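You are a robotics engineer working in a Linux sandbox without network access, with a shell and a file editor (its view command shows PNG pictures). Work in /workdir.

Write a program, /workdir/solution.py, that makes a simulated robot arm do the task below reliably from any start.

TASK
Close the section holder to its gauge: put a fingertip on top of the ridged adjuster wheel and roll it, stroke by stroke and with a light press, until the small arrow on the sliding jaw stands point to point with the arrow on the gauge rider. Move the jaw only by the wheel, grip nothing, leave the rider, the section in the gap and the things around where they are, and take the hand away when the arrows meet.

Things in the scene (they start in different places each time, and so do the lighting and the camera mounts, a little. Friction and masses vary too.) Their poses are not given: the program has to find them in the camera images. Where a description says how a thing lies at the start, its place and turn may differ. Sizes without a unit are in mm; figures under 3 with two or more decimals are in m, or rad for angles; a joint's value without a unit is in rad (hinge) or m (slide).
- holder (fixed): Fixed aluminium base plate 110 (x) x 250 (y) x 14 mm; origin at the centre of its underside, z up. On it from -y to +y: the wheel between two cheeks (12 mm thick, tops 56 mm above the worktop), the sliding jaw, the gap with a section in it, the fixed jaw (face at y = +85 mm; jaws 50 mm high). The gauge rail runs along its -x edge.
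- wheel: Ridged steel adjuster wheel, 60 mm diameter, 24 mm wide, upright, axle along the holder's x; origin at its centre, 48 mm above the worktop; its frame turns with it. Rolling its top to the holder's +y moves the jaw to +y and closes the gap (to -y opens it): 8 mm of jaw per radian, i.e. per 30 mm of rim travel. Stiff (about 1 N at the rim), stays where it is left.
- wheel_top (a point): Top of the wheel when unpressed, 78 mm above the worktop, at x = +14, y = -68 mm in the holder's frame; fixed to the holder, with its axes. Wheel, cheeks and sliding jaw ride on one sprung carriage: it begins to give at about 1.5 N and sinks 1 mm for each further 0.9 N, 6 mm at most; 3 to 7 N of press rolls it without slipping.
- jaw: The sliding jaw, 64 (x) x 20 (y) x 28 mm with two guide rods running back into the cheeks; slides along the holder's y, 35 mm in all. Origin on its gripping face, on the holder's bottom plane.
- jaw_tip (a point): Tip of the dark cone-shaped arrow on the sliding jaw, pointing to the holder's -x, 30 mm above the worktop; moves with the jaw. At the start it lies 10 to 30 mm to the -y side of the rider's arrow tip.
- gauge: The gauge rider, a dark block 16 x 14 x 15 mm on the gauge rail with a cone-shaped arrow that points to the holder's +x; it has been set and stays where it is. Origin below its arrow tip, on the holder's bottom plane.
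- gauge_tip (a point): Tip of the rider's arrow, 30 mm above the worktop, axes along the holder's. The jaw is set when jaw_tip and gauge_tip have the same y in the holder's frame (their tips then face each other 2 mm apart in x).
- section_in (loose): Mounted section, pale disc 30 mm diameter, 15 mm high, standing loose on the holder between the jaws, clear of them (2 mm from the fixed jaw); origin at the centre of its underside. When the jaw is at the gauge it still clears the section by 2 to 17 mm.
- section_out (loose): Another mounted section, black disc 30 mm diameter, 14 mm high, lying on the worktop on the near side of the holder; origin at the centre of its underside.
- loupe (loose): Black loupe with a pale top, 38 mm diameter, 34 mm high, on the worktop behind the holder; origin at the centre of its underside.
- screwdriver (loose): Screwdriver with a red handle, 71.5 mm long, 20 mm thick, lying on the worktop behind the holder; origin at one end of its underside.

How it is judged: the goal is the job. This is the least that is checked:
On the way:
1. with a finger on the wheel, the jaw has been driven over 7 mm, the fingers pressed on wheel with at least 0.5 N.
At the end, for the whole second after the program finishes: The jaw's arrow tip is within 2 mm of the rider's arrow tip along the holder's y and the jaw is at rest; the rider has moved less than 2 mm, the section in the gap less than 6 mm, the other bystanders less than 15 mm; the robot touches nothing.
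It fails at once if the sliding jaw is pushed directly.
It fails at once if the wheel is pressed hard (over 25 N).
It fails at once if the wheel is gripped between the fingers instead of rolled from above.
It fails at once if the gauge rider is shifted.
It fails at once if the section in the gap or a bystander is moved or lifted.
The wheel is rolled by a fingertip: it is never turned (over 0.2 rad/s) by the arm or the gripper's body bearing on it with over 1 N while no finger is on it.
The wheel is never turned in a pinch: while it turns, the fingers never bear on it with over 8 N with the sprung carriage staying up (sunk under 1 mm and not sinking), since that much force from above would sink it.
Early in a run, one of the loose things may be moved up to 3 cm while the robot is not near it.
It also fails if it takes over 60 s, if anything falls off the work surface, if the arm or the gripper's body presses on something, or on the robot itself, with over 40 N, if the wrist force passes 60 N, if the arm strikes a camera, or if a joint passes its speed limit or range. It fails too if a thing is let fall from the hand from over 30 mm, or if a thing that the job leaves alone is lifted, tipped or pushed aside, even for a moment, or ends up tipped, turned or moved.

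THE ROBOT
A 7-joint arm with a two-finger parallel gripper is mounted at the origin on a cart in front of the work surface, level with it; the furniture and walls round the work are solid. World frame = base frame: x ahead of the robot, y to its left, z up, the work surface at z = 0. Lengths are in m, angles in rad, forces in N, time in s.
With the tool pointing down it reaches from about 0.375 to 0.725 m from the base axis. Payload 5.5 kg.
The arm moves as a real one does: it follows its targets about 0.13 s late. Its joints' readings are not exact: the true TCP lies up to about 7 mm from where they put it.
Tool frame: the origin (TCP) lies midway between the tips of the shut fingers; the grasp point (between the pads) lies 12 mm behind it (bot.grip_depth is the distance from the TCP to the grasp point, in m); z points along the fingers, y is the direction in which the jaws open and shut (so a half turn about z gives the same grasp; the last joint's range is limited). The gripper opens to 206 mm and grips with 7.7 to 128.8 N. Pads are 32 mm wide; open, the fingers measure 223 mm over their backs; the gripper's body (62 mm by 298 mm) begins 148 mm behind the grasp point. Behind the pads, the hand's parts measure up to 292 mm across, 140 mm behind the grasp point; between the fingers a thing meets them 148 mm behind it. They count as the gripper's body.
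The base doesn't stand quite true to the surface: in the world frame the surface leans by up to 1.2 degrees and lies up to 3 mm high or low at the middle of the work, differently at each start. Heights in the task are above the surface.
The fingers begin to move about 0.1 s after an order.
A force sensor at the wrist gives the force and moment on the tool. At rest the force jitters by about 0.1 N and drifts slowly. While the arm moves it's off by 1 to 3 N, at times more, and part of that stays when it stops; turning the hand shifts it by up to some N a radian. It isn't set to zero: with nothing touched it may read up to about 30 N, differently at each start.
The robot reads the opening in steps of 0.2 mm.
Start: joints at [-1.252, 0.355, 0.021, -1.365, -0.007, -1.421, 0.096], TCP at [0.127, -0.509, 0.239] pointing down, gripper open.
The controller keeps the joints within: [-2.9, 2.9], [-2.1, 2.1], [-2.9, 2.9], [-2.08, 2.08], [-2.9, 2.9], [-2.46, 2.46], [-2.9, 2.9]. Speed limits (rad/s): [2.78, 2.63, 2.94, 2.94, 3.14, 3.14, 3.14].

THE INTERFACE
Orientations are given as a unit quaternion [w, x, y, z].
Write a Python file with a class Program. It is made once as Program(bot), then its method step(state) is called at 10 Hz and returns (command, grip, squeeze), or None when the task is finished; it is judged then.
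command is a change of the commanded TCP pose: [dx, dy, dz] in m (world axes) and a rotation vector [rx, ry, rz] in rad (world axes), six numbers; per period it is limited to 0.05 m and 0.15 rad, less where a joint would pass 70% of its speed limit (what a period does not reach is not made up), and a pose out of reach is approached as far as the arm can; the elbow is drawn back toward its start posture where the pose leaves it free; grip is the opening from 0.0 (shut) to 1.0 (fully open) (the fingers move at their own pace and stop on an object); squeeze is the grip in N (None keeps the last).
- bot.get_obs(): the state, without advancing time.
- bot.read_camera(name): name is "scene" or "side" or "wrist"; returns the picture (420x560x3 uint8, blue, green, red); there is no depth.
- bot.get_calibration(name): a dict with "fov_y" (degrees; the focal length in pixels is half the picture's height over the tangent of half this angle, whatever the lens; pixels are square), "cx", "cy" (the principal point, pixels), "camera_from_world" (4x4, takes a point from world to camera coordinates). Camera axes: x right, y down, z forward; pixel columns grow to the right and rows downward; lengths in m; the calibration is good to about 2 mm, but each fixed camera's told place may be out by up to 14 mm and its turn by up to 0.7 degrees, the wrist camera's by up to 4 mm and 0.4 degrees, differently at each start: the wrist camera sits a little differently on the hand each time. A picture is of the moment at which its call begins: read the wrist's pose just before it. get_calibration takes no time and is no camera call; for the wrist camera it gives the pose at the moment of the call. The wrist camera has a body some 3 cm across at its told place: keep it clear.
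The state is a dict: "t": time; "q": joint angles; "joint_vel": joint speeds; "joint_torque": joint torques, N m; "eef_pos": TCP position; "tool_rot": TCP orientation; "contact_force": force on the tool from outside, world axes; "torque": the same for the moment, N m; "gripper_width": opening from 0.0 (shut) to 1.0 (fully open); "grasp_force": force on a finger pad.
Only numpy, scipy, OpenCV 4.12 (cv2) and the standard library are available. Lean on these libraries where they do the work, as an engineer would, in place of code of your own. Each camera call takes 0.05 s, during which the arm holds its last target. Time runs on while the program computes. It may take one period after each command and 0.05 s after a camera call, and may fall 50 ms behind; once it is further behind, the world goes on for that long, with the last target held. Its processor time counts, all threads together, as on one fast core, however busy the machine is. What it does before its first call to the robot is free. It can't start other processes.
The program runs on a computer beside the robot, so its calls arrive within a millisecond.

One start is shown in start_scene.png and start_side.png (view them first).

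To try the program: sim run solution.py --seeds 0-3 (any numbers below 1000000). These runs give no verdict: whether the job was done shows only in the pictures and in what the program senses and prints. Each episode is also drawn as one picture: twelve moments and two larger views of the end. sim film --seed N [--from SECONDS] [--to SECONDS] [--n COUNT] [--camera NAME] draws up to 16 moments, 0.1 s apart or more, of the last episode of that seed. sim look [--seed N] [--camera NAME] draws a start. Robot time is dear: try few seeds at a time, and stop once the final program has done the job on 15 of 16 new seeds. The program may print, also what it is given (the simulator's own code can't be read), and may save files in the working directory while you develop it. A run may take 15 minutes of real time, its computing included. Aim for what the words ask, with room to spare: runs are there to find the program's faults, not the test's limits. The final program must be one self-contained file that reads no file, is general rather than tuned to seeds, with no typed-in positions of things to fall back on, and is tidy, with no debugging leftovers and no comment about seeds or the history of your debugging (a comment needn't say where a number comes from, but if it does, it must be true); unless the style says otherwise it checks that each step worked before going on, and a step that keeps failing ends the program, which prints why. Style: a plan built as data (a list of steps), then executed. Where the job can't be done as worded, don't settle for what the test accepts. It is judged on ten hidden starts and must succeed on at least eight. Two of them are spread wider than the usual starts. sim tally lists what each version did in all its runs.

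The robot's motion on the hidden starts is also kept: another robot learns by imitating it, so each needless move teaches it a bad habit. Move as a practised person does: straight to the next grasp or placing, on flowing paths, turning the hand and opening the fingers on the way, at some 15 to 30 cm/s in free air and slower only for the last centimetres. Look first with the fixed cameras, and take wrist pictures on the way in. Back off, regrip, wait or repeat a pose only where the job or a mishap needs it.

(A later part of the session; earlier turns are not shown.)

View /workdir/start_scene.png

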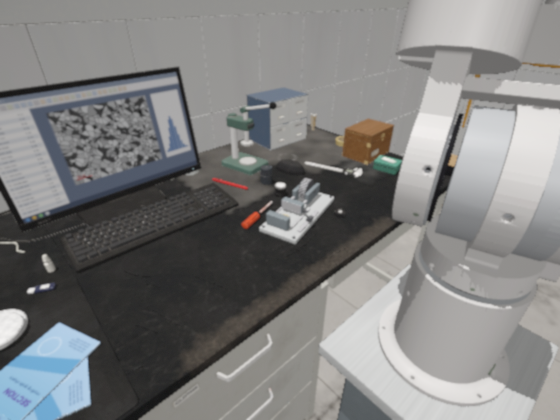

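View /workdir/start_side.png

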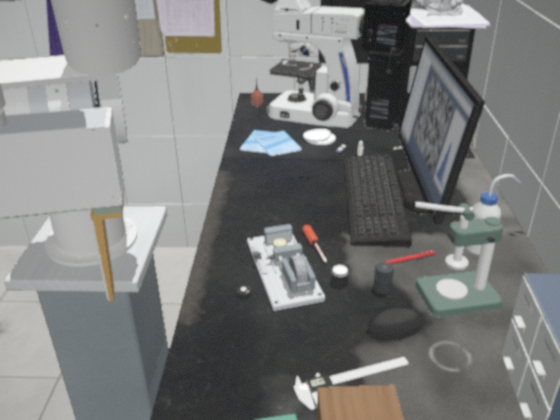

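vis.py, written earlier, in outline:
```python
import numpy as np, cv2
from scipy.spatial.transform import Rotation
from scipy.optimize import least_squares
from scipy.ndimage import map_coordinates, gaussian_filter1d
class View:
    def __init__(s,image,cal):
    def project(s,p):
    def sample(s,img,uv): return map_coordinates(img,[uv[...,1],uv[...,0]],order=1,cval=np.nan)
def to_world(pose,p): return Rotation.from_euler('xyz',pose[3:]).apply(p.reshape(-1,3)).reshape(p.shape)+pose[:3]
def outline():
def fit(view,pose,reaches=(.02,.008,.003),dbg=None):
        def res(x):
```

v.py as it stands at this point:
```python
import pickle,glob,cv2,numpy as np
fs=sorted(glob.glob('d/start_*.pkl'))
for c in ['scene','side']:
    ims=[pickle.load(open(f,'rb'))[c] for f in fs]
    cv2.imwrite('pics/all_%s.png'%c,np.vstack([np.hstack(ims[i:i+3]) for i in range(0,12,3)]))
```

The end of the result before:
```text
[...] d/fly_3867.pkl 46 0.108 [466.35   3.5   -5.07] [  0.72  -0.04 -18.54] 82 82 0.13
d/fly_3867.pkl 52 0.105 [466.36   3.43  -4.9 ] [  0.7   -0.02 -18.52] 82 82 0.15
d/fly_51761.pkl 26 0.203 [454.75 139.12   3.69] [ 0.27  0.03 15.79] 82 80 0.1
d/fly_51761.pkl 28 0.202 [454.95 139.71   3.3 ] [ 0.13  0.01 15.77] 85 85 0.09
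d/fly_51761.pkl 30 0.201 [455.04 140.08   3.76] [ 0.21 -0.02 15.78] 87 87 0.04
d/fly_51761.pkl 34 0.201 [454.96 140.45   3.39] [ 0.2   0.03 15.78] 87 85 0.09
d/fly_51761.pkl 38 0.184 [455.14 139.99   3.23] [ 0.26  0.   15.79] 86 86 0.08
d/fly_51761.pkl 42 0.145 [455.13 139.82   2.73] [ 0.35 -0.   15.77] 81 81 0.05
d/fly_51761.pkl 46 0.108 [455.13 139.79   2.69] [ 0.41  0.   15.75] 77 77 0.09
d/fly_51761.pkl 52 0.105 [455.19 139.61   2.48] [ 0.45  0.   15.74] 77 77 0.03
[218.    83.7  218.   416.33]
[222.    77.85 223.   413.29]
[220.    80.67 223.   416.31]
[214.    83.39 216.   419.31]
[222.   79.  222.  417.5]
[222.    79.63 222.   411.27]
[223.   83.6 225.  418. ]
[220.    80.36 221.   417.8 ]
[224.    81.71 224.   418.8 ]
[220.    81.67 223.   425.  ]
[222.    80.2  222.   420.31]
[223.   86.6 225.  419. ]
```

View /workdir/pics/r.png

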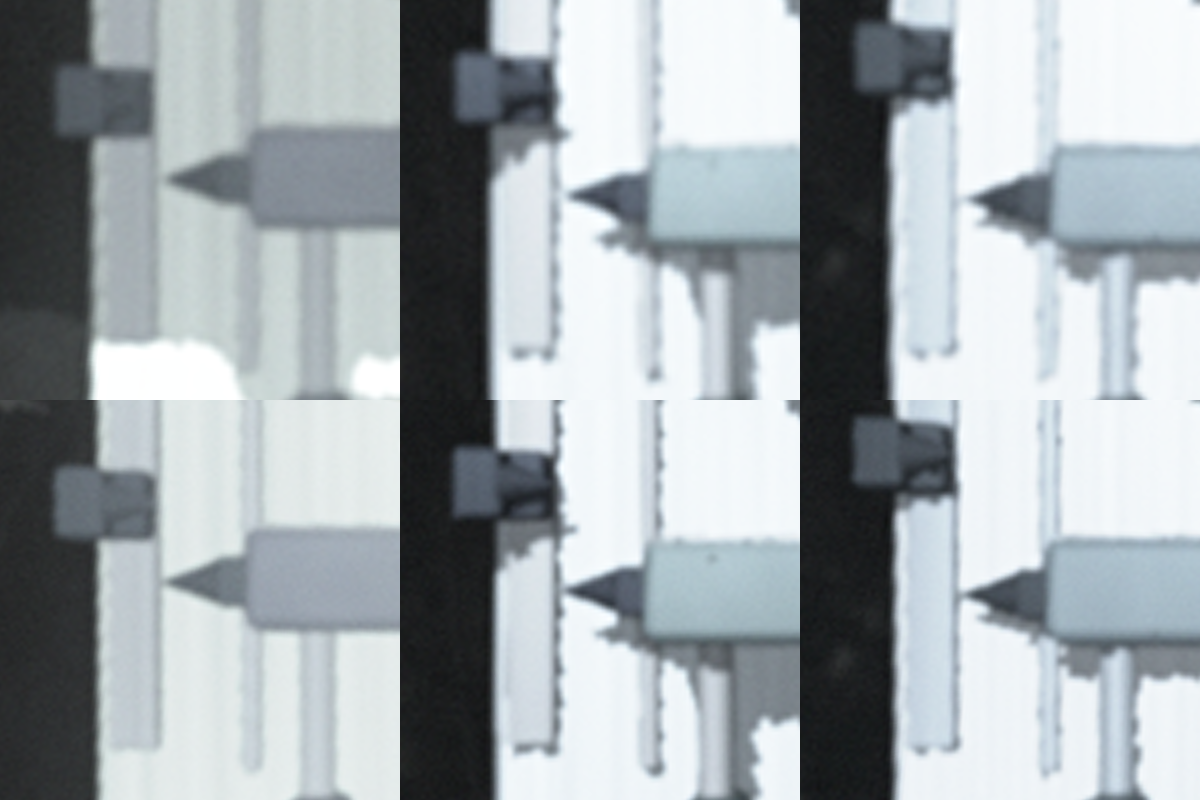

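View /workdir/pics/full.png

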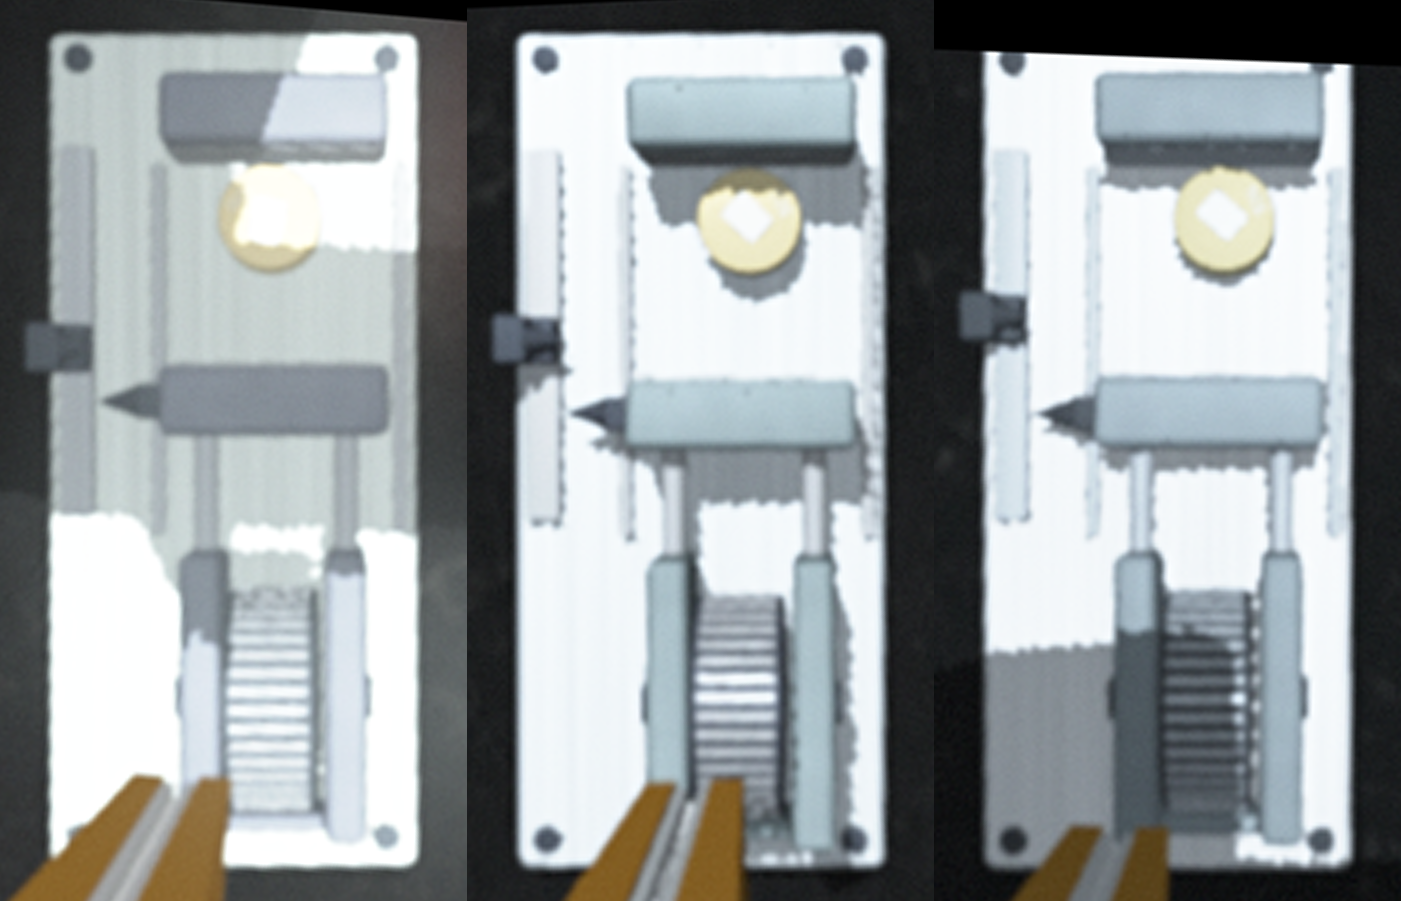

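```bash
cd /workdir; cat > v5.py <<'E'
import pickle,glob
from vis import *
np.set_printoptions(precision=1,suppress=True,linewidth=150)
rows=[]
for f in sorted(glob.glob('d/fly_*.pkl')):
    c,log=pickle.load(open(f,'rb'));pose=np.array([c[0],c[1],0,0,0,c[2]]);row=[]
    o,cal,im,_,_=log[34];pose=fit(View(im,cal),pose)[0]
    for i in (22,24,26,34,52):
        o,cal,im,_,_=log[i];v=View(im,cal);p=fit(v,pose,(.003,))[0]
        C=np.linalg.inv(v.T)[:3,3];print(i,1e3*Rotation.from_euler('xyz',p[3:]).inv().apply(C-p[:3]))
        r=rect(v,p,.03,-.065,-.015,-.0,.05,.00015);r=(255*(r/255.)**.6).astype(np.uint8)
        for k in range(0,334,67):r[k,::4]=(0,0,255)
        for k in range(33,334,67):r[::4,k]=(0,0,255)
        row.append(r)
    rows.append(np.hstack(row))
cv2.imwrite('pics/r.png',np.vstack(rows))
E
python3 v5.py
```

View /workdir/pics/r.png

```text
22 [   1.3 -151.8  468.6]
24 [ 22.3 -96.7 464.8]
26 [ 33.7 -52.  461.5]
34 [ 37.9  -0.9 458.5]
52 [ 40.9  -0.3 362.8]
22 [  91.7 -131.6  470.5]
24 [ 76.2 -76.2 466.6]
26 [ 59. -33. 464.]
34 [ 33.1   7.  460.7]
52 [ 34.   12.1 366.3]
22 [  32.2 -196.2  459. ]
24 [  39.8 -127.8  457.4]
26 [ 38.8 -71.4 456.5]
34 [ 29.5 -10.5 453.4]
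52 [ 29.7  -8.9 358.9]
```

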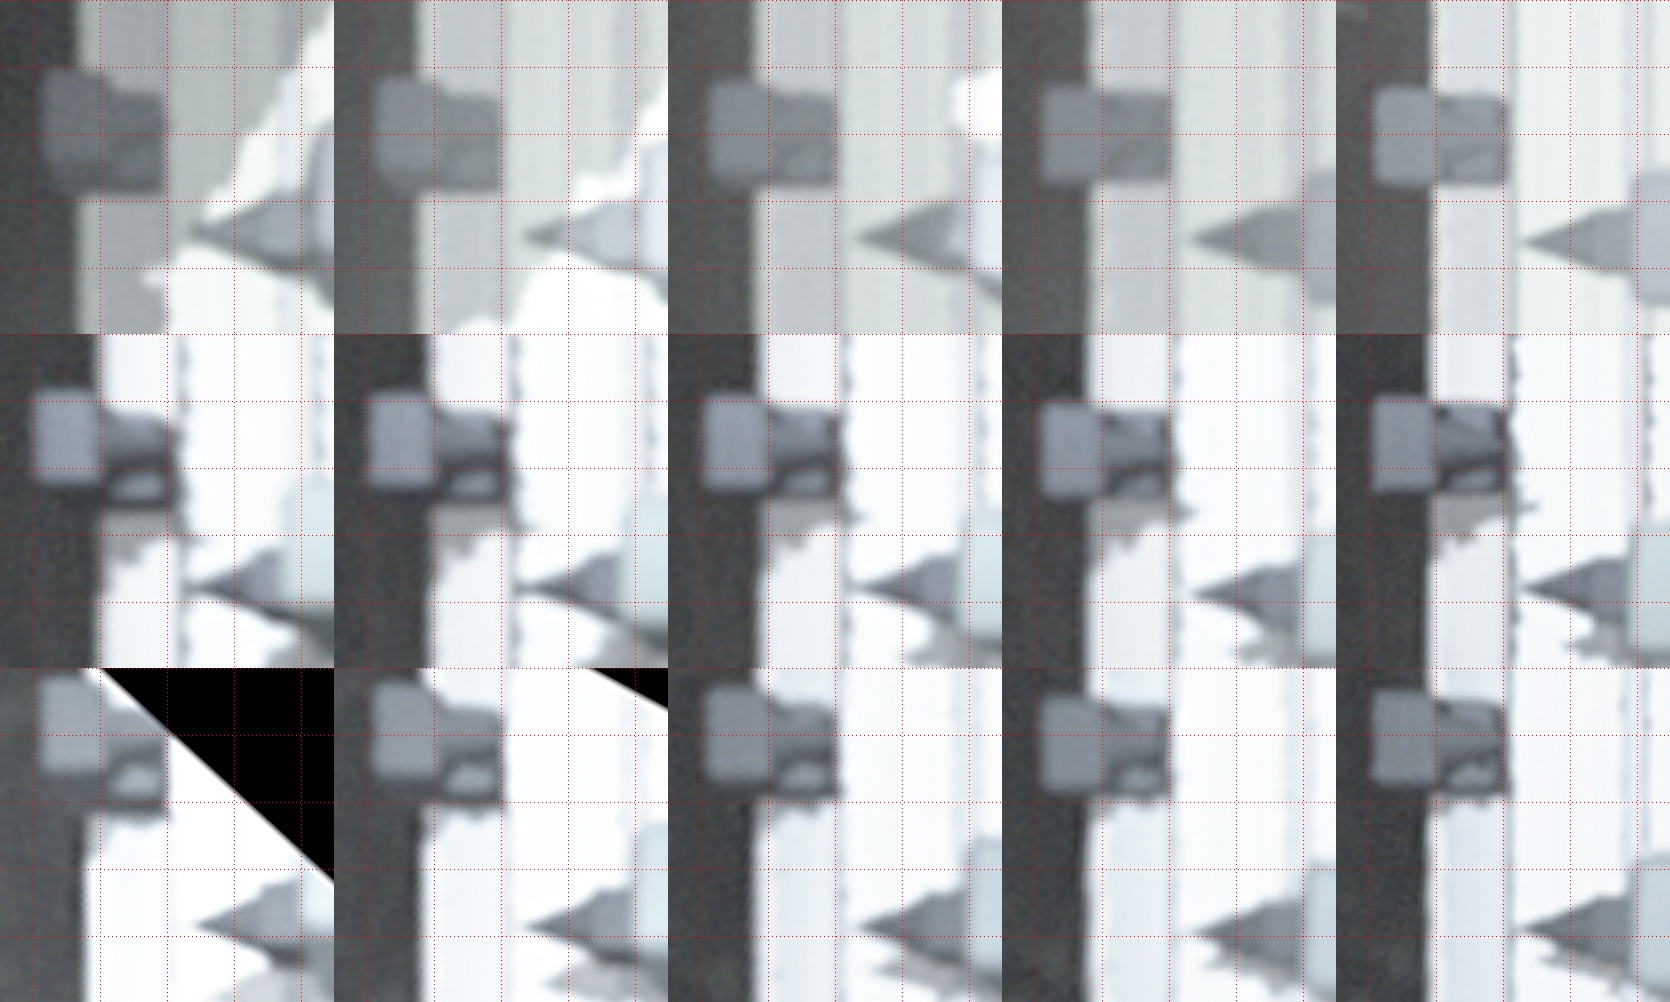

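```bash
cd /workdir; cat > solution.py <<'E'
"""Close the section holder to its gauge by rolling the adjuster wheel with a fingertip.

The fixed cameras find the holder roughly. The hand swings over it with the fingers shut
and turns so that the wrist camera stands above the two arrows. Wrist pictures give the
holder's pose and the distance between the arrows; touch gives the height of the wheel.
The wheel is then rolled in even strokes, with a look at the arrows after each one.

Lengths are in m, angles in rad, forces in N. A hand pose is (x, y, z, yaw), pointing down.
"""
from collections import namedtuple

import cv2
import numpy as np
from scipy.ndimage import gaussian_filter1d, map_coordinates
from scipy.optimize import least_squares
from scipy.spatial.transform import Rotation

PERIOD = 0.1
UP = np.array([0.0, 0.0, 1.0, 0.0])

# The holder, in its own frame.
PLATE_HALF_X, PLATE_HALF_Y, PLATE_TOP = 0.055, 0.125, 0.014
WHEEL_TOP = np.array([0.014, -0.068, 0.078])
WHEEL_RADIUS = 0.030
RIM_PER_JAW = 30 / 8
CARRIAGE_PRELOAD, CARRIAGE_STIFFNESS = 1.5, 900.0
ARROW_TRAVEL = (-0.012, 0.055)      # span of y in which the arrows are sought

# The hand.
TIP_HALF_LENGTH = 0.015             # half the fingertip's extent along the stroke
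BODY_ROW = 292                      # the gripper hides the wrist picture below this row
SQUEEZE = 20.0

# The way the job is done.
SWING_SPEED, TURN_SPEED = 0.21, 0.95    # means over the swing
SWING_RADIUS = 0.43                 # the swing keeps about this far from the base axis
LOOK_HEIGHT = 0.11                  # over the wheel, where the swing is aimed
HOVER = 0.008                       # over the wheel, between strokes
FEEL_SPEED = 0.015
FEEL_DEPTH = 0.012                  # how far below its expected top the wheel is felt for
TOUCH, PRESS, TOO_HARD = 1.8, 4.8, 12.0
LONGEST_STROKE = 0.040
ROLL_SPEED = 0.04
ARROWS_MEET = 0.0006
LEAVE_HEIGHT = 0.10


class Setback(Exception):
    """A step did not work; it may be tried again."""


class Halt(Exception):
    """It is not safe to try again."""


# ---------------------------------------------------------------- seeing

class View:
    """A picture with the projection that belongs to it."""

    def __init__(self, image, calibration):
        focal = image.shape[0] / 2 / np.tan(np.radians(calibration["fov_y"]) / 2)
        intrinsics = np.array([[focal, 0, calibration["cx"]], [0, focal, calibration["cy"]], [0, 0, 1]])
        self.projection = intrinsics @ np.asarray(calibration["camera_from_world"])[:3]
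        self.image = image
        blue, green, red = cv2.split(image.astype(np.float32))
        self.grey = cv2.min(cv2.min(blue, green), red)
        self.orange = (red > 1.8 * blue + 10) & (green > 0.55 * red)

    def hide_hand(self):
        """Blank the pixels in which the wrist camera sees the fingers and the gripper."""
        self.grey[cv2.dilate(self.orange.astype(np.uint8), np.ones((9, 9))) > 0] = np.nan
        self.grey[BODY_ROW:] = np.nan

    def project(self, points):
        rays = points @ self.projection[:, :3].T + self.projection[:, 3]
        return rays[..., :2] / rays[..., 2:]

    def unproject(self, pixel, height):
        homography = self.projection @ np.array([[1, 0, 0], [0, 1, 0], [0, 0, height], [0, 0, 1]])
        point = np.linalg.solve(homography, [*pixel, 1.0])
        return np.array([*point[:2] / point[2], height])

    def sample(self, points):
        """Brightness at world points; NaN where they are out of sight."""
        pixels = self.project(points)
        return map_coordinates(self.grey, [pixels[..., 1], pixels[..., 0]], order=1, cval=np.nan)


def to_world(holder, points):
    """Holder frame to world; holder is (x, y, z, roll, pitch, yaw)."""
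    return np.asarray(points) @ Rotation.from_euler("xyz", holder[3:]).as_matrix().T + holder[:3]


def search_plate(views, centre, span, yaws):
    """Rough holder pose: the plate-sized rectangle that is bright in all views and dark around."""
    cell, rim, margin = 0.004, 0.02, 0.16
    axes = [np.arange(c - s - margin, c + s + margin, cell) for c, s in zip(centre, span)]
    x, y = np.meshgrid(*axes)
    plane = np.stack([x, y, np.full_like(x, PLATE_TOP)], axis=-1)
    maps = []
    for view in views:
        grey = view.sample(plane)
        maps.append(np.clip((grey / np.nanpercentile(grey, 97) - 0.3) / 0.2, 0, 1))
    bright = np.nan_to_num(np.fmin.reduce(maps), nan=0.33).astype(np.float32)

    half = round(margin / cell)
    u, v = np.meshgrid(*[np.arange(-half, half + 1) * cell] * 2)
    matches = []
    for yaw in yaws:
        outside = np.maximum(abs(u * np.cos(yaw) + v * np.sin(yaw)) - PLATE_HALF_X,
                             abs(v * np.cos(yaw) - u * np.sin(yaw)) - PLATE_HALF_Y)
        plate, around = outside < 0, (outside >= 0) & (outside < rim)
        template = (plate / plate.sum() - 2 * around / around.sum()).astype(np.float32)
        _, score, _, (col, row) = cv2.minMaxLoc(cv2.matchTemplate(bright, template, cv2.TM_CCORR))
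        matches.append((score, axes[0][col + half], axes[1][row + half], yaw))
    score, x, y, yaw = max(matches)
    if score < 0.15:
        raise Setback("the holder's plate is not to be seen")
    return np.array([x, y, 0.0, 0.0, 0.0, yaw])


def plate_outline():
    """Points on the edge of the plate's top, and their outward normals."""
    points, normals = [], []
    for side in (-1, 1):
        for y in np.linspace(-0.115, 0.115, 40):
            points.append([side * PLATE_HALF_X, y, PLATE_TOP])
            normals.append([side, 0.0, 0.0])
        for x in np.linspace(-0.048, 0.048, 20):
            points.append([x, side * PLATE_HALF_Y, PLATE_TOP])
            normals.append([0.0, side, 0.0])
    return np.array(points), np.array(normals)


PLATE_POINTS, PLATE_NORMALS = plate_outline()


def edge_misfit(holder, view, points, normals, found):
    """Pixel distances of the found edges from the outline, then the pull toward a level bench."""
    start = view.project(to_world(holder, points))
    along = view.project(to_world(holder, points + 0.01 * np.cross(normals, UP[:3]))) - start
    along /= np.linalg.norm(along, axis=1, keepdims=True)
    off = found - start
    return np.r_[off[:, 0] * along[:, 1] - off[:, 1] * along[:, 0], holder[2:5] / [0.02, 0.015, 0.015]]


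def fit_plate(view, holder, reaches):
    """Refine the holder pose on the plate's edges, sought within each reach in turn."""
    for reach in reaches:
        offsets = np.arange(-reach, reach, 0.00025)
        probes = to_world(holder, PLATE_POINTS[:, None] + offsets[:, None] * PLATE_NORMALS[:, None])
        grey = view.sample(probes)
        fall = -gaussian_filter1d(grey, 2, order=1, mode="nearest")
        # Shadow edges on the plate are as steep as its outline, but do not fall as low.
        beyond = np.pad(grey, ((0, 0), (0, 10)), mode="edge")[:, 10:]
        fall = np.nan_to_num(fall * np.clip(1 - beyond / 160, 0, 0.4))
        best = fall.argmax(axis=1)
        seen = (fall.max(axis=1) > 1.5) & (best > 0) & (best < len(offsets) - 1)
        found = view.project(probes[seen, best[seen]])
        fit = least_squares(edge_misfit, holder, loss="cauchy", f_scale=200 * reach, x_scale="jac", ftol=1e-3,
                            max_nfev=15, args=(view, PLATE_POINTS[seen], PLATE_NORMALS[seen], found))
        holder = fit.x
    fitted = PLATE_NORMALS[seen][abs(fit.fun[:-3]) < 1]
    if min((fitted[:, 0] < 0).sum(), (fitted[:, 0] > 0).sum()) < 12 or np.count_nonzero(fitted[:, 1]) < 5:
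        raise Setback("the plate's outline does not fit the wrist picture")
    return holder


def flank(start, end):
    """One side of an outline that is symmetric about y = 0."""
    return np.linspace(start, end, 12)


JAW_ARROW = flank([-0.036, 0.0009, 0.030], [-0.028, 0.0043, 0.030])     # the cone
RIDER_FOOT = flank([-0.047, 0.007, 0.023], [-0.0415, 0.007, 0.023])     # the block under its cone


def slide_outline(view, holder, outline, name):
    """The holder y at which a dark part, given by one flank, stands out best from what is beside it."""
    places = np.arange(*ARROW_TRAVEL, 0.0001)
    contrast = []
    for side in (-1, 1):
        points = outline * [1, side, 1] + places[:, None, None] * [0, 1, 0]
        outer, inner = (np.log(view.sample(to_world(holder, points + [0, side * step, 0])) + 20)
                        for step in (0.0007, -0.0007))
        contrast.append(np.nan_to_num(outer - inner).mean(axis=1).clip(0))
    score = np.sqrt(contrast[0] * contrast[1])
    if score.max() < 0.12:
        raise Setback(f"the {name} is not to be seen")
    return places[score.argmax()]


def arrow_gap(view, holder):
    """How far the jaw still has to go along the holder's y."""
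    return slide_outline(view, holder, RIDER_FOOT, "rider") - slide_outline(view, holder, JAW_ARROW, "jaw's arrow")


def camera_error(view, state):
    """Where the wrist camera puts the shut fingertips, less where they are."""
    tool = Rotation.from_quat(state["tool_rot"], scalar_first=True)
    tip = state["eef_pos"] + tool.apply([TIP_HALF_LENGTH, 0, 0])
    left, top = np.round(view.project(tip)).astype(int) - [32, 18]
    rows, cols = np.nonzero(view.orange[top:top + 40, left:left + 64])
    if len(rows) < 100:
        raise Setback("the fingertips are not to be seen")
    first = np.sort(rows)[4]
    end = cols[abs(rows - first) <= 1]
    return view.unproject([left + (end.min() + end.max()) / 2, top + first - 0.5], tip[2]) - tip


# ---------------------------------------------------------------- moving

def ease(seconds):
    """Progress from 0 to 1, period by period, starting and ending at rest."""
    time = np.linspace(0, 1, max(round(seconds / PERIOD), 2) + 1)
    return time * time * (3 - 2 * time)


class Hand:
    """The commanded pose. Moves may overlap in time; they add up to one flowing path."""

    def __init__(self, state):
        tool = Rotation.from_quat(state["tool_rot"], scalar_first=True).as_matrix()
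        self.pose = np.r_[state["eef_pos"], np.arctan2(tool[1, 0], tool[0, 0])]
        self.pending = np.zeros((0, 4))

    @property
    def goal(self):
        return self.pose + self.pending.sum(axis=0)

    def add(self, steps):
        total = np.zeros((max(len(steps), len(self.pending)), 4))
        total[:len(steps)] += steps
        total[:len(self.pending)] += self.pending
        self.pending = total

    def glide(self, goal, seconds, bow=0.0):
        """Add a move to the goal, its middle displaced by bow."""
        progress = ease(seconds)[:, None]
        self.add(np.diff(progress * (goal - self.goal) + 4 * progress * (1 - progress) * bow, axis=0))

    def stop(self):
        self.pending = self.pending[:0]

    def until(self, seconds_left=0.0):
        """Let periods pass until the moves under way have this long to go."""
        while len(self.pending) > round(seconds_left / PERIOD):
            yield

    def command(self):
        step = self.pending[:1].sum(axis=0)
        self.pending = self.pending[1:]
        self.pose = self.pose + step
        return np.r_[step[:3], 0.0, 0.0, step[3]]


def next_stroke(gap):
    """Signed rim travel of the next of the fewest equal strokes that close the gap."""
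    rim = gap * RIM_PER_JAW
    return rim / max(np.ceil(abs(rim) / LONGEST_STROKE - 0.05), 1)


def rim_drop(along):
    """How much lower the flat fingertip meets the wheel once its end has passed the top."""
    overhang = np.clip(abs(along) - TIP_HALF_LENGTH, 0, None)
    return WHEEL_RADIUS - np.sqrt(WHEEL_RADIUS ** 2 - overhang ** 2)


def sinking(force):
    return max(force - CARRIAGE_PRELOAD, 0.0) / CARRIAGE_STIFFNESS


# ---------------------------------------------------------------- the job

Step = namedtuple("Step", "name action tries")


class Program:
    def __init__(self, bot):
        self.bot = bot
        self.state = bot.get_obs()
        self.hand = Hand(self.state)
        self.holder = None          # its pose as the cameras see it
        self.aim_error = None       # the wrist camera's error at the fingertips
        self.gap = None             # from the jaw's arrow to the rider's
        self.felt_height = None     # world z of the TCP when it just touches the top of the wheel
        self.free_force = 0.0       # the vertical force read with nothing touched
        plan = [
            Step("find the holder", self.find_holder, 3),
            Step("swing over the holder", self.swing_over, 1),
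            Step("sight the wheel and the arrows", self.sight, 4),
            Step("come down to the wheel", self.come_down, 3),
            Step("roll the wheel until the arrows meet", self.stroke, 8),
            Step("take the hand away", self.leave, 1),
        ]
        self.run = self.execute(plan)

    def step(self, state):
        self.state = state
        try:
            next(self.run)
        except StopIteration:
            return None
        return self.hand.command(), 0.0, SQUEEZE

    def execute(self, plan):
        """Do the steps in order; one that keeps failing ends the job with the hand clear."""
        for step in plan:
            try:
                yield from self.attempt(step)
            except Halt as reason:
                print(f"Stopped: could not {step.name}: {reason}.")
                if self.gap is not None and step is not plan[-1]:
                    self.hand.stop()
                    self.hand.glide(self.hand.goal + LEAVE_HEIGHT * UP, 1.0)
                    yield from self.hand.until()
                return
        print(f"Done: the arrows are {abs(self.gap) * 1000:.1f} mm apart along the rail.")

    @staticmethod
    def attempt(step):
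        for tries_left in reversed(range(step.tries)):
            try:
                return (yield from step.action())
            except Setback as reason:
                if not tries_left:
                    raise Halt(reason) from None
                yield

    # Helpers.

    def look(self, camera):
        calibration = self.bot.get_calibration(camera)
        view = View(self.bot.read_camera(camera), calibration)
        if camera == "wrist":
            view.hide_hand()
        return view

    def read_arrows(self):
        view = self.look("wrist")
        self.holder = fit_plate(view, self.holder, reaches=[0.004])
        self.gap = arrow_gap(view, self.holder)

    def over_wheel(self, along, height):
        """Hand pose this far along the stroke from the wheel's top, and this high over the rim."""
        position = to_world(self.holder, WHEEL_TOP + [0, along, 0])
        if self.aim_error is not None:
            position -= self.aim_error
        if self.felt_height is not None:
            position[2] = self.felt_height
        return np.r_[position, self.holder[5] + np.pi / 2] + (height - rim_drop(along)) * UP

    def press(self):
        force = self.state["contact_force"][2] - self.free_force
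        if force > TOO_HARD:
            raise Halt(f"the fingertip met {force:.0f} N")
        return force

    # Steps.

    def find_holder(self):
        views = [self.look("scene"), self.look("side")]
        self.holder = search_plate(views, centre=(0.53, 0.0), span=(0.2, 0.4), yaws=np.radians(np.arange(-70, 71, 5)))
        yield from ()

    def swing_over(self):
        goal = self.over_wheel(-LONGEST_STROKE / 2, LOOK_HEIGHT)
        move = goal - self.hand.pose
        middle = (goal + self.hand.pose) / 2 * [1, 1, 0, 0]
        bow = middle * max(SWING_RADIUS / np.linalg.norm(middle) - 1, 0)
        self.hand.glide(goal, max(np.linalg.norm(move[:3]) / SWING_SPEED, abs(move[3]) / TURN_SPEED), bow)
        yield from self.hand.until(0.4)

    def sight(self):
        state = self.bot.get_obs()
        view = self.look("wrist")
        rough = search_plate([view], centre=self.holder[:2], span=(0.05, 0.05),
                             yaws=self.holder[5] + np.radians(np.arange(-9, 10, 3)))
        yield
        holder = fit_plate(view, rough, reaches=[0.012, 0.004])
        self.aim_error = camera_error(view, state)
        self.holder, self.gap = holder, arrow_gap(view, holder)

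    def come_down(self):
        self.hand.glide(self.over_wheel(-next_stroke(self.gap) / 2, HOVER), 1.2)
        yield from self.hand.until(0.2)
        self.read_arrows()

    def feel_for_wheel(self, along):
        """Lower the fingertip slowly until it bears on the wheel, and note the wheel's height."""
        lowest = self.over_wheel(along, -FEEL_DEPTH)[2]
        while self.press() < TOUCH:
            if self.hand.pose[2] < lowest:
                raise Halt("the wheel was not felt where it was seen")
            self.hand.add([-FEEL_SPEED * PERIOD * UP])
            yield
        self.felt_height = self.state["eef_pos"][2] + sinking(self.press()) + rim_drop(along)

    def stroke(self):
        """Land on the wheel, roll it by one stroke, lift off and look at the arrows."""
        length = next_stroke(self.gap)
        start, depth = -length / 2, sinking(PRESS)
        self.hand.glide(self.over_wheel(start, HOVER), 0.3 if self.felt_height is None else 0.6)
        yield from self.hand.until(0.2)
        self.free_force = self.state["contact_force"][2]
        if self.felt_height is None:
            yield from self.feel_for_wheel(start)
            self.hand.glide(self.over_wheel(start, -depth), 0.2)
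        else:
            self.hand.glide(self.over_wheel(start, -depth), 0.6)
        while len(self.hand.pending):
            self.press()
            yield

        path = [self.over_wheel(start + length * done, -depth) for done in ease(max(abs(length) / ROLL_SPEED, 0.4))]
        self.hand.add(np.diff(path, axis=0))
        while len(self.hand.pending):
            self.press()
            yield

        self.hand.glide(self.over_wheel(-start, HOVER), 0.4)
        yield from self.hand.until()
        self.read_arrows()
        if abs(self.gap) > ARROWS_MEET:
            raise Setback(f"the arrows are still {self.gap * 1000:.1f} mm apart")

    def leave(self):
        self.hand.glide(self.hand.goal + LEAVE_HEIGHT * UP, 0.9)
        yield from self.hand.until()
E
cat > dbg.py <<'E'

import pickle as _pk, time as _tm
_P=Program
class Program(_P):
    def __init__(s,bot):
        s.L=[];s.V=[];super().__init__(bot);s.id=int(abs(s.state['contact_force'][0])*1e4)
    def look(s,cam):
        o=s.bot.get_obs();c=s.bot.get_calibration(cam);v=super().look(cam);s.V.append((cam,o,c,v.image,None if s.holder is None else s.holder.copy()));return v
    def read_arrows(s):
        super().read_arrows();print('t %.2f gap %.2f'%(s.state['t'],s.gap*1e3),np.round(s.holder[:3]*1e3,1),np.round(np.degrees(s.holder[3:]),2),'aim',np.round(s.aim_error*1e3,1),'felt-seen',None if s.felt_height is None else round(1e3*(s.felt_height-to_world(s.holder,WHEEL_TOP)[2]),1))
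    def step(s,st):
        t=_tm.process_time();r=super().step(st)
        s.L.append((st,s.hand.pose.copy(),s.free_force,s.felt_height,_tm.process_time()-t))
        if r is None:
            s.look('wrist');print('id',s.id)
            _pk.dump(dict(L=s.L,V=s.V,holder=s.holder,aim=s.aim_error),open('d/run_%d.pkl'%s.id,'wb'))
        return r
E
cat > t1.py <<'E'
import pickle,glob,time
from solution import *
np.set_printoptions(precision=2,suppress=True,linewidth=150)
for f in sorted(glob.glob('d/start_*.pkl')):
    d=pickle.load(open(f,'rb'));t=time.time()
    print(search_plate([View(d[c],d[c+'_cal']) for c in ['scene','side']],(.53,0),(.2,.4),np.radians(np.arange(-70,71,5)))*[1e3,1e3,1,1,1,57.3],round(time.time()-t,3))
for f in sorted(glob.glob('d/fly_*.pkl')):
    c,log=pickle.load(open(f,'rb'))
    for i in (24,26,28,30,34,42,46,52):
        o,cal,im,_,_=log[i];t=time.time();v=View(im,cal);v.hide_hand()
        try:
            r=search_plate([v],c[:2],(.05,.05),c[2]+np.radians(np.arange(-9,10,3)));t1=time.time()
            h=fit_plate(v,r,[.012,.004]);t2=time.time()
            print(i,(r-h)[[0,1,5]]*[1e3,1e3,57.3],h*[1e3,1e3,1e3,57.3,57.3,57.3],camera_error(v,o)*1e3,round(arrow_gap(v,h)*1e3,1),np.array([t1-t,t2-t1,time.time()-t2])*1e3)
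        except Setback as e: print(i,e)
E
python3 t1.py
```

```text
[478. -52.   0.   0.   0.   0.] 0.085
[474.   0.   0.   0.   0.  20.] 0.064
[462. 132.   0.   0.   0.  15.] 0.084
[458. -12.   0.   0.   0. -10.] 0.078
[470. 192.   0.   0.   0. -10.] 0.078
[714. 300.   0.   0.   0.   0.] 0.079
[466.  16.   0.   0.   0. -15.] 0.079
[494. -96.   0.   0.   0.   5.] 0.078
[446. 124.   0.   0.   0.  15.] 0.063
[ 466. -136.    0.    0.    0.   15.] 0.048
[494.  32.   0.   0.   0.  -5.] 0.052
[ 434. -172.    0.    0.    0.   60.] 0.051
24 the plate's outline does not fit the wrist picture
26 [ 3.68 -6.89 -0.99] [478.32  -3.11  -1.21   0.06   0.04  21.  ] [-1.84 -1.36  0.  ] 15.8 [14.66 21.97 10.73]
28 [-0.57  1.07 -1.05] [478.57  -3.07  -1.6   -0.34   0.24  21.05] [-1.5  -2.28  0.  ] 15.8 [14.53 15.36 10.34]
30 [-0.68  1.04 -1.05] [478.68  -3.04  -1.55  -0.25   0.46  21.05] [-1.29 -2.4   0.  ] 16.0 [14.72 15.57 10.24]
34 [-0.73  1.07 -1.03] [478.73  -3.07  -1.64  -0.31   0.4   21.03] [-1.27 -2.42  0.  ] 15.9 [13.9  15.68 10.62]
42 [-0.52  0.76 -1.01] [478.52  -2.76  -0.75  -0.25   0.02  21.01] [-1.26 -2.43  0.  ] 15.9 [13.19 16.27 10.39]
46 [-0.31  0.97 -1.02] [478.31  -2.97  -1.69  -0.31   0.01  21.02] [-1.58 -2.52  0.  ] 15.9 [13.5  15.49  9.88]
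52 [-0.31  0.89 -1.  ] [478.31  -2.89  -1.36  -0.24   0.04  21.01] [-1.28 -2.42  0.  ] 15.9 [13.25 14.9   9.88]
24 the plate's outline does not fit the wrist picture
26 [-0.65 -1.7  -0.62] [466.65   3.7   -3.92   0.76  -0.02 -18.38] [ 1.19 -2.1   0.  ] 20.9 [10.81 15.68  9.86]
28 [-0.91 -1.99 -0.59] [466.91   3.99  -4.37   0.66  -0.   -18.41] [ 1.52 -2.66  0.  ] 21.0 [11.   19.77  9.62]
30 [-1.21 -2.22 -0.53] [467.21   4.22  -4.01   0.42  -0.15 -18.47] [ 1.68 -2.57  0.  ] 21.0 [11.82 13.81  9.87]
34 [-1.25 -2.19 -0.48] [467.25   4.19  -3.61   0.1   -0.   -18.53] [ 1.71 -2.54  0.  ] 21.2 [11.74 15.36 10.76]
42 [-0.77 -1.63 -0.5 ] [466.77   3.63  -5.13   0.76  -0.04 -18.51] [ 1.71 -2.54  0.  ] 21.2 [11.39 19.14  9.92]
46 [-0.36 -1.54 -0.48] [466.36   3.54  -5.12   0.67  -0.08 -18.53] [ 1.72 -2.54  0.  ] 21.1 [12.08 17.1  10.15]
52 [-0.36 -1.47 -0.47] [466.36   3.47  -4.9    0.7   -0.05 -18.53] [ 1.39 -2.46  0.  ] 21.2 [11.74 17.56  9.89]
24 the plate's outline does not fit the wrist picture
26 [  3.29 -13.06   0.17] [454.71 139.06   3.55   0.17   0.05  15.83] [ 2.03 -1.33  0.  ] 28.0 [10.92 20.59  9.71]
28 [  3.07 -13.93   0.23] [454.93 139.93   3.72   0.31  -0.1   15.77] [ 2.21 -1.01  0.  ] 27.8 [10.25 20.35  9.88]
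30 [  2.97 -10.08   0.23] [455.03 140.08   3.56   0.23  -0.    15.77] [ 2.1  -1.55  0.  ] 27.9 [10.76 16.28  9.46]
34 [-0.9   1.41  0.23] [454.9  140.59   3.56   0.23   0.06  15.77] [ 2.12 -1.52  0.  ] 28.0 [10.26 15.11  9.75]
42 [ 2.86 -9.79  0.22] [455.14 139.79   2.81   0.38   0.01  15.78] [ 2.44 -1.45  0.  ] 28.1 [10.68 19.56  9.84]
46 [ 2.85 -9.72  0.24] [455.15 139.72   2.61   0.36   0.01  15.76] [ 2.44 -1.45  0.  ] 27.8 [ 9.97 20.04  9.3 ]
52 [ 2.8  -9.64  0.27] [455.2  139.64   2.5    0.37  -0.01  15.73] [ 2.43 -1.44  0.  ] 28.1 [10.45 21.75 10.22]
```

```bash
cd /workdir; cat > t2.py <<'E'
import pickle,glob,time
from solution import *
rows=[]
for f in sorted(glob.glob('d/start_*.pkl')):
    d=pickle.load(open(f,'rb'))
    x,y=np.meshgrid(np.arange(.17,.89,.004),np.arange(.56,-.56,-.004));pl=np.stack([x,y,x*0+.014],-1)
    g=[View(d[c],d[c+'_cal']).sample(pl) for c in ['scene','side']]
    print([np.nanpercentile(a,[25,50,97]).round() for a in g])
    m=np.fmin.reduce([np.clip((a/np.nanpercentile(a,97)-.3)/.2,0,1) for a in g])
    m2=np.fmin.reduce([np.clip((a/np.nanpercentile(a,25)-1.8)/.8,0,1) for a in g])
    rows.append(np.nan_to_num(np.hstack([m,m2]),nan=.3)*255)
cv2.imwrite('pics/r.png',np.vstack([np.hstack(rows[i:i+4]) for i in (0,4,8)]))
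E
python3 t2.py
```

View /workdir/pics/r.png

```text
[array([ 43.,  53., 168.]), array([ 62.,  74., 205.])]
[array([ 52.,  65., 188.]), array([ 52.,  72., 200.])]
[array([ 47.,  59., 177.]), array([ 68.,  81., 211.])]
[array([ 47.,  58., 187.]), array([ 50.,  63., 198.])]
[array([ 52.,  64., 183.]), array([ 60.,  77., 203.])]
[array([ 59.,  71., 183.]), array([ 63.,  74., 182.])]
[array([ 42.,  58., 191.]), array([ 54.,  70., 194.])]
[array([ 48.,  60., 178.]), array([ 55.,  74., 203.])]
[array([ 49.,  60., 166.]), array([ 60.,  79., 205.])]
[array([ 46.,  57., 181.]), array([ 60.,  73., 198.])]
[array([ 49.,  60., 180.]), array([ 53.,  71., 205.])]
[array([ 44.,  58., 182.]), array([ 65.,  76., 193.])]
[ WARN:0@0.488] global loadsave.cpp:1063 imwrite_ Unsupported depth image for selected encoder is fallbacked to CV_8U.
```

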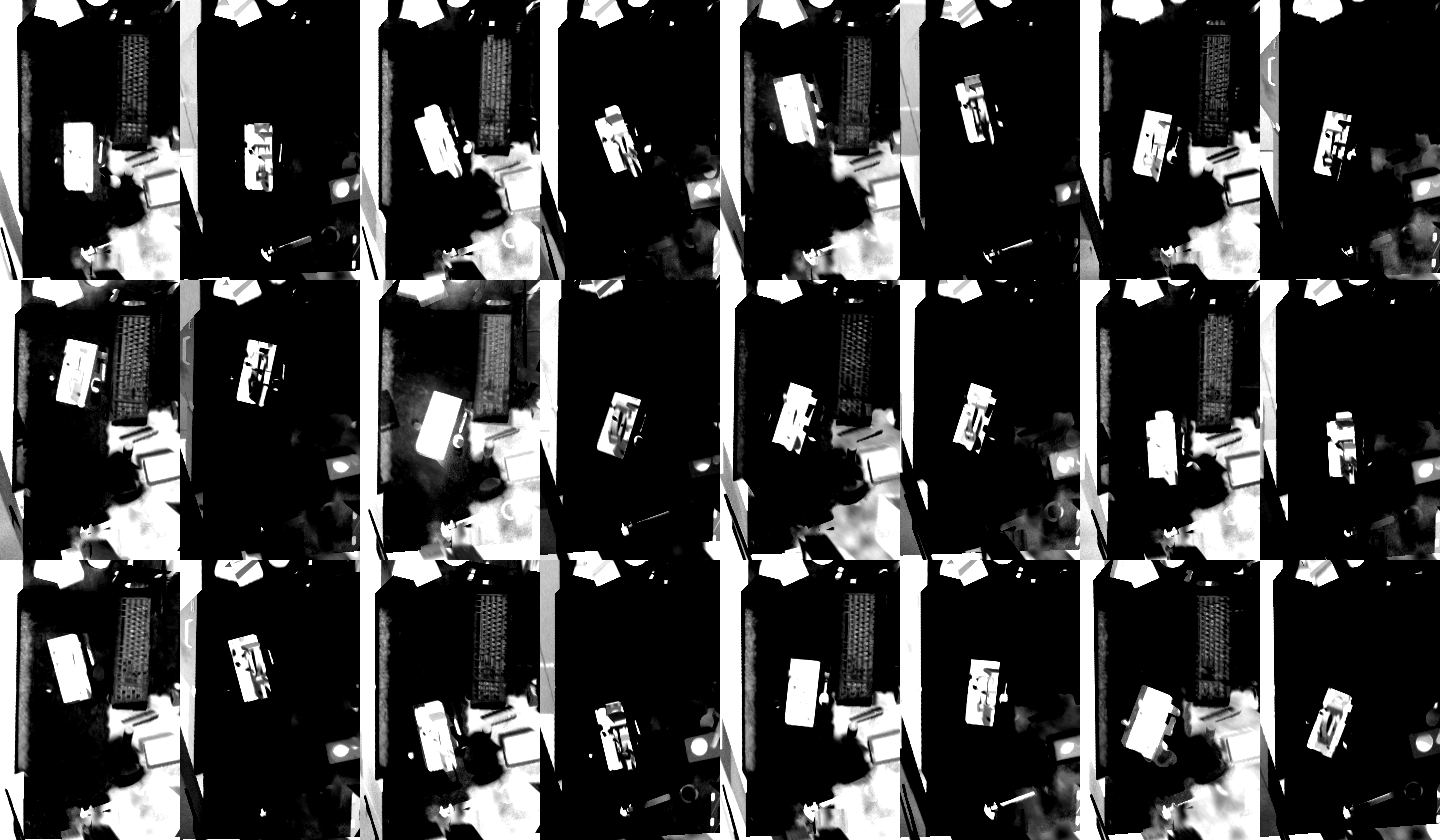

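```bash
cd /workdir; sed -i 's|97) - 0.3) / 0.2, 0, 1)|97) - 0.38) / 0.25, 0, 1)|; s|nan=0.33|nan=0.45|; s|- 2 \* around / around.sum()|- 1.5 * around / around.sum()|; s/reaches=\[0.012, 0.004\]/reaches=[0.016, 0.004]/' solution.py
sed 's|^        _, score, _, (col, row) = .*|        R=cv2.matchTemplate(bright, template, cv2.TM_CCORR);_, score, _, (col, row) = cv2.minMaxLoc(R);ALL.append(R)|; s|^PERIOD|ALL=[]\nPERIOD|' solution.py > sdev.py
cat > t3.py <<'E'
import pickle,glob,time
from sdev import *
np.set_printoptions(precision=2,suppress=True,linewidth=150)
for f in sorted(glob.glob('d/start_*.pkl')):
    d=pickle.load(open(f,'rb'));ALL.clear()
    p=search_plate([View(d[c],d[c+'_cal']) for c in ['scene','side']],(.53,0),(.2,.4),np.radians(np.arange(-70,71,5)))*[1e3,1e3,1,1,1,57.3]
    M=np.max(ALL,0);_,s,_,l=cv2.minMaxLoc(M);cv2.circle(M,l,15,-1,-1);print(p,round(s,2),M.max().round(2))
E
python3 t3.py; sed -i 's/.012,.004/.016,.004/' t1.py; python3 t1.py | tail -24
```

```text
[482. -56.   0.   0.   0.   0.] 0.65 0.49
[474.   0.   0.   0.   0.  20.] 0.61 0.38
[466. 124.   0.   0.   0.  15.] 0.71 0.51
[458. -12.   0.   0.   0. -10.] 0.62 0.42
[474. 192.   0.   0.   0. -15.] 0.6 0.33
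[482. -16.   0.   0.   0. -20.] 0.66 0.34
[466.  16.   0.   0.   0. -20.] 0.6 0.33
[494. -96.   0.   0.   0.   5.] 0.65 0.48
[446. 132.   0.   0.   0.  15.] 0.62 0.36
[ 466. -136.    0.    0.    0.   15.] 0.58 0.46
[498.  36.   0.   0.   0.  -5.] 0.68 0.43
[446. -88.   0.   0.   0. -20.] 0.65 0.33
24 [ 4.06 -7.13 -1.03] [477.94  -2.87  -1.56   0.24   0.07  21.03] [-1.63 -0.35  0.  ] 15.6 [11.48 14.64  6.11]
26 [ 3.67 -6.89 -0.98] [478.33  -3.11  -1.23   0.06   0.05  20.98] [-1.84 -1.36  0.  ] 15.8 [10.   13.17  5.57]
28 [-0.55  1.06 -1.06] [478.55  -3.06  -1.61  -0.35   0.23  21.06] [-1.5  -2.28  0.  ] 15.8 [9.47 9.54 5.52]
30 [-0.67  1.01 -1.05] [478.67  -3.01  -1.6   -0.29   0.43  21.05] [-1.29 -2.4   0.  ] 16.0 [9.01 9.56 5.39]
34 [-0.71  1.08 -1.05] [478.71  -3.08  -1.67  -0.29   0.46  21.05] [-1.27 -2.42  0.  ] 15.8 [8.99 9.84 5.6 ]
42 [-0.49  0.7  -1.  ] [478.49  -2.7   -0.8   -0.29   0.02  21.  ] [-1.26 -2.43  0.  ] 15.9 [8.66 9.28 5.21]
46 [-0.31  0.96 -1.02] [478.31  -2.96  -1.63  -0.31   0.    21.03] [-1.58 -2.52  0.  ] 15.9 [8.33 8.55 5.27]
52 [-0.31  0.91 -1.  ] [478.31  -2.91  -1.38  -0.23   0.04  21.01] [-1.28 -2.42  0.  ] 15.9 [ 9.3  11.76  6.45]
24 [-0.19 -1.33 -0.7 ] [466.19   3.33  -3.72   0.59  -0.   -18.3 ] [ 1.09 -2.47  0.  ] 20.9 [ 9.37 11.45  6.84]
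26 [-0.64 -1.72 -0.64] [466.64   3.72  -4.     0.58  -0.03 -18.37] [ 1.19 -2.1   0.  ] 20.9 [ 9.11 19.87  9.09]
28 [-0.96 -2.1  -0.61] [466.96   4.1   -4.27   0.59   0.01 -18.4 ] [ 1.52 -2.66  0.  ] 21.1 [11.06 11.96  6.14]
30 [-1.25 -2.24 -0.52] [467.25   4.24  -4.05   0.33  -0.22 -18.48] [ 1.68 -2.57  0.  ] 21.1 [ 8.57 10.3   5.94]
34 [-1.27 -2.21 -0.47] [467.27   4.21  -3.77   0.1   -0.03 -18.53] [ 1.71 -2.54  0.  ] 21.2 [ 8.48 10.25  5.81]
42 [-0.77 -1.6  -0.5 ] [466.77   3.6   -5.14   0.78  -0.03 -18.51] [ 1.71 -2.54  0.  ] 21.2 [ 8.46 14.68  7.75]
46 [-0.35 -1.48 -0.48] [466.35   3.48  -5.1    0.73  -0.1  -18.53] [ 1.72 -2.54  0.  ] 21.1 [ 8.62 17.18  6.2 ]
52 [ 3.69  6.63 -0.47] [466.31   3.37  -5.05   0.7   -0.03 -18.53] [ 1.39 -2.46  0.  ] 21.3 [ 8.81 14.27  5.89]
24 [  3.54 -16.25   0.18] [454.46 138.25   4.66   0.02   0.    15.82] [ 1.71 -1.71  0.  ] 27.7 [ 8.57 14.84  6.07]
26 [  3.26 -13.08   0.21] [454.74 139.08   3.61   0.24   0.05  15.79] [ 2.03 -1.33  0.  ] 27.9 [ 8.76 10.97  5.9 ]
28 [ 3.06 -9.91  0.27] [454.94 139.91   3.33   0.17  -0.11  15.73] [ 2.21 -1.01  0.  ] 27.8 [10.58 15.49  7.27]
30 [  2.95 -10.02   0.21] [455.05 140.02   3.56   0.23  -0.    15.79] [ 2.1  -1.55  0.  ] 27.9 [11.35 10.34  5.64]
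34 [-0.93  1.42  0.23] [454.93 140.58   3.55   0.23   0.06  15.77] [ 2.12 -1.52  0.  ] 28.0 [10.13 10.61  5.77]
42 [ 2.87 -9.8   0.23] [455.13 139.8    2.81   0.36   0.01  15.77] [ 2.44 -1.45  0.  ] 28.1 [ 9.81 12.05  5.85]
46 [ 2.85 -9.7   0.24] [455.15 139.7    2.6    0.38   0.01  15.76] [ 2.44 -1.45  0.  ] 27.8 [10.27 12.27  5.91]
52 [ 2.81 -9.63  0.26] [455.19 139.63   2.57   0.43  -0.01  15.74] [ 2.43 -1.44  0.  ] 28.0 [10.   12.05  5.79]
```

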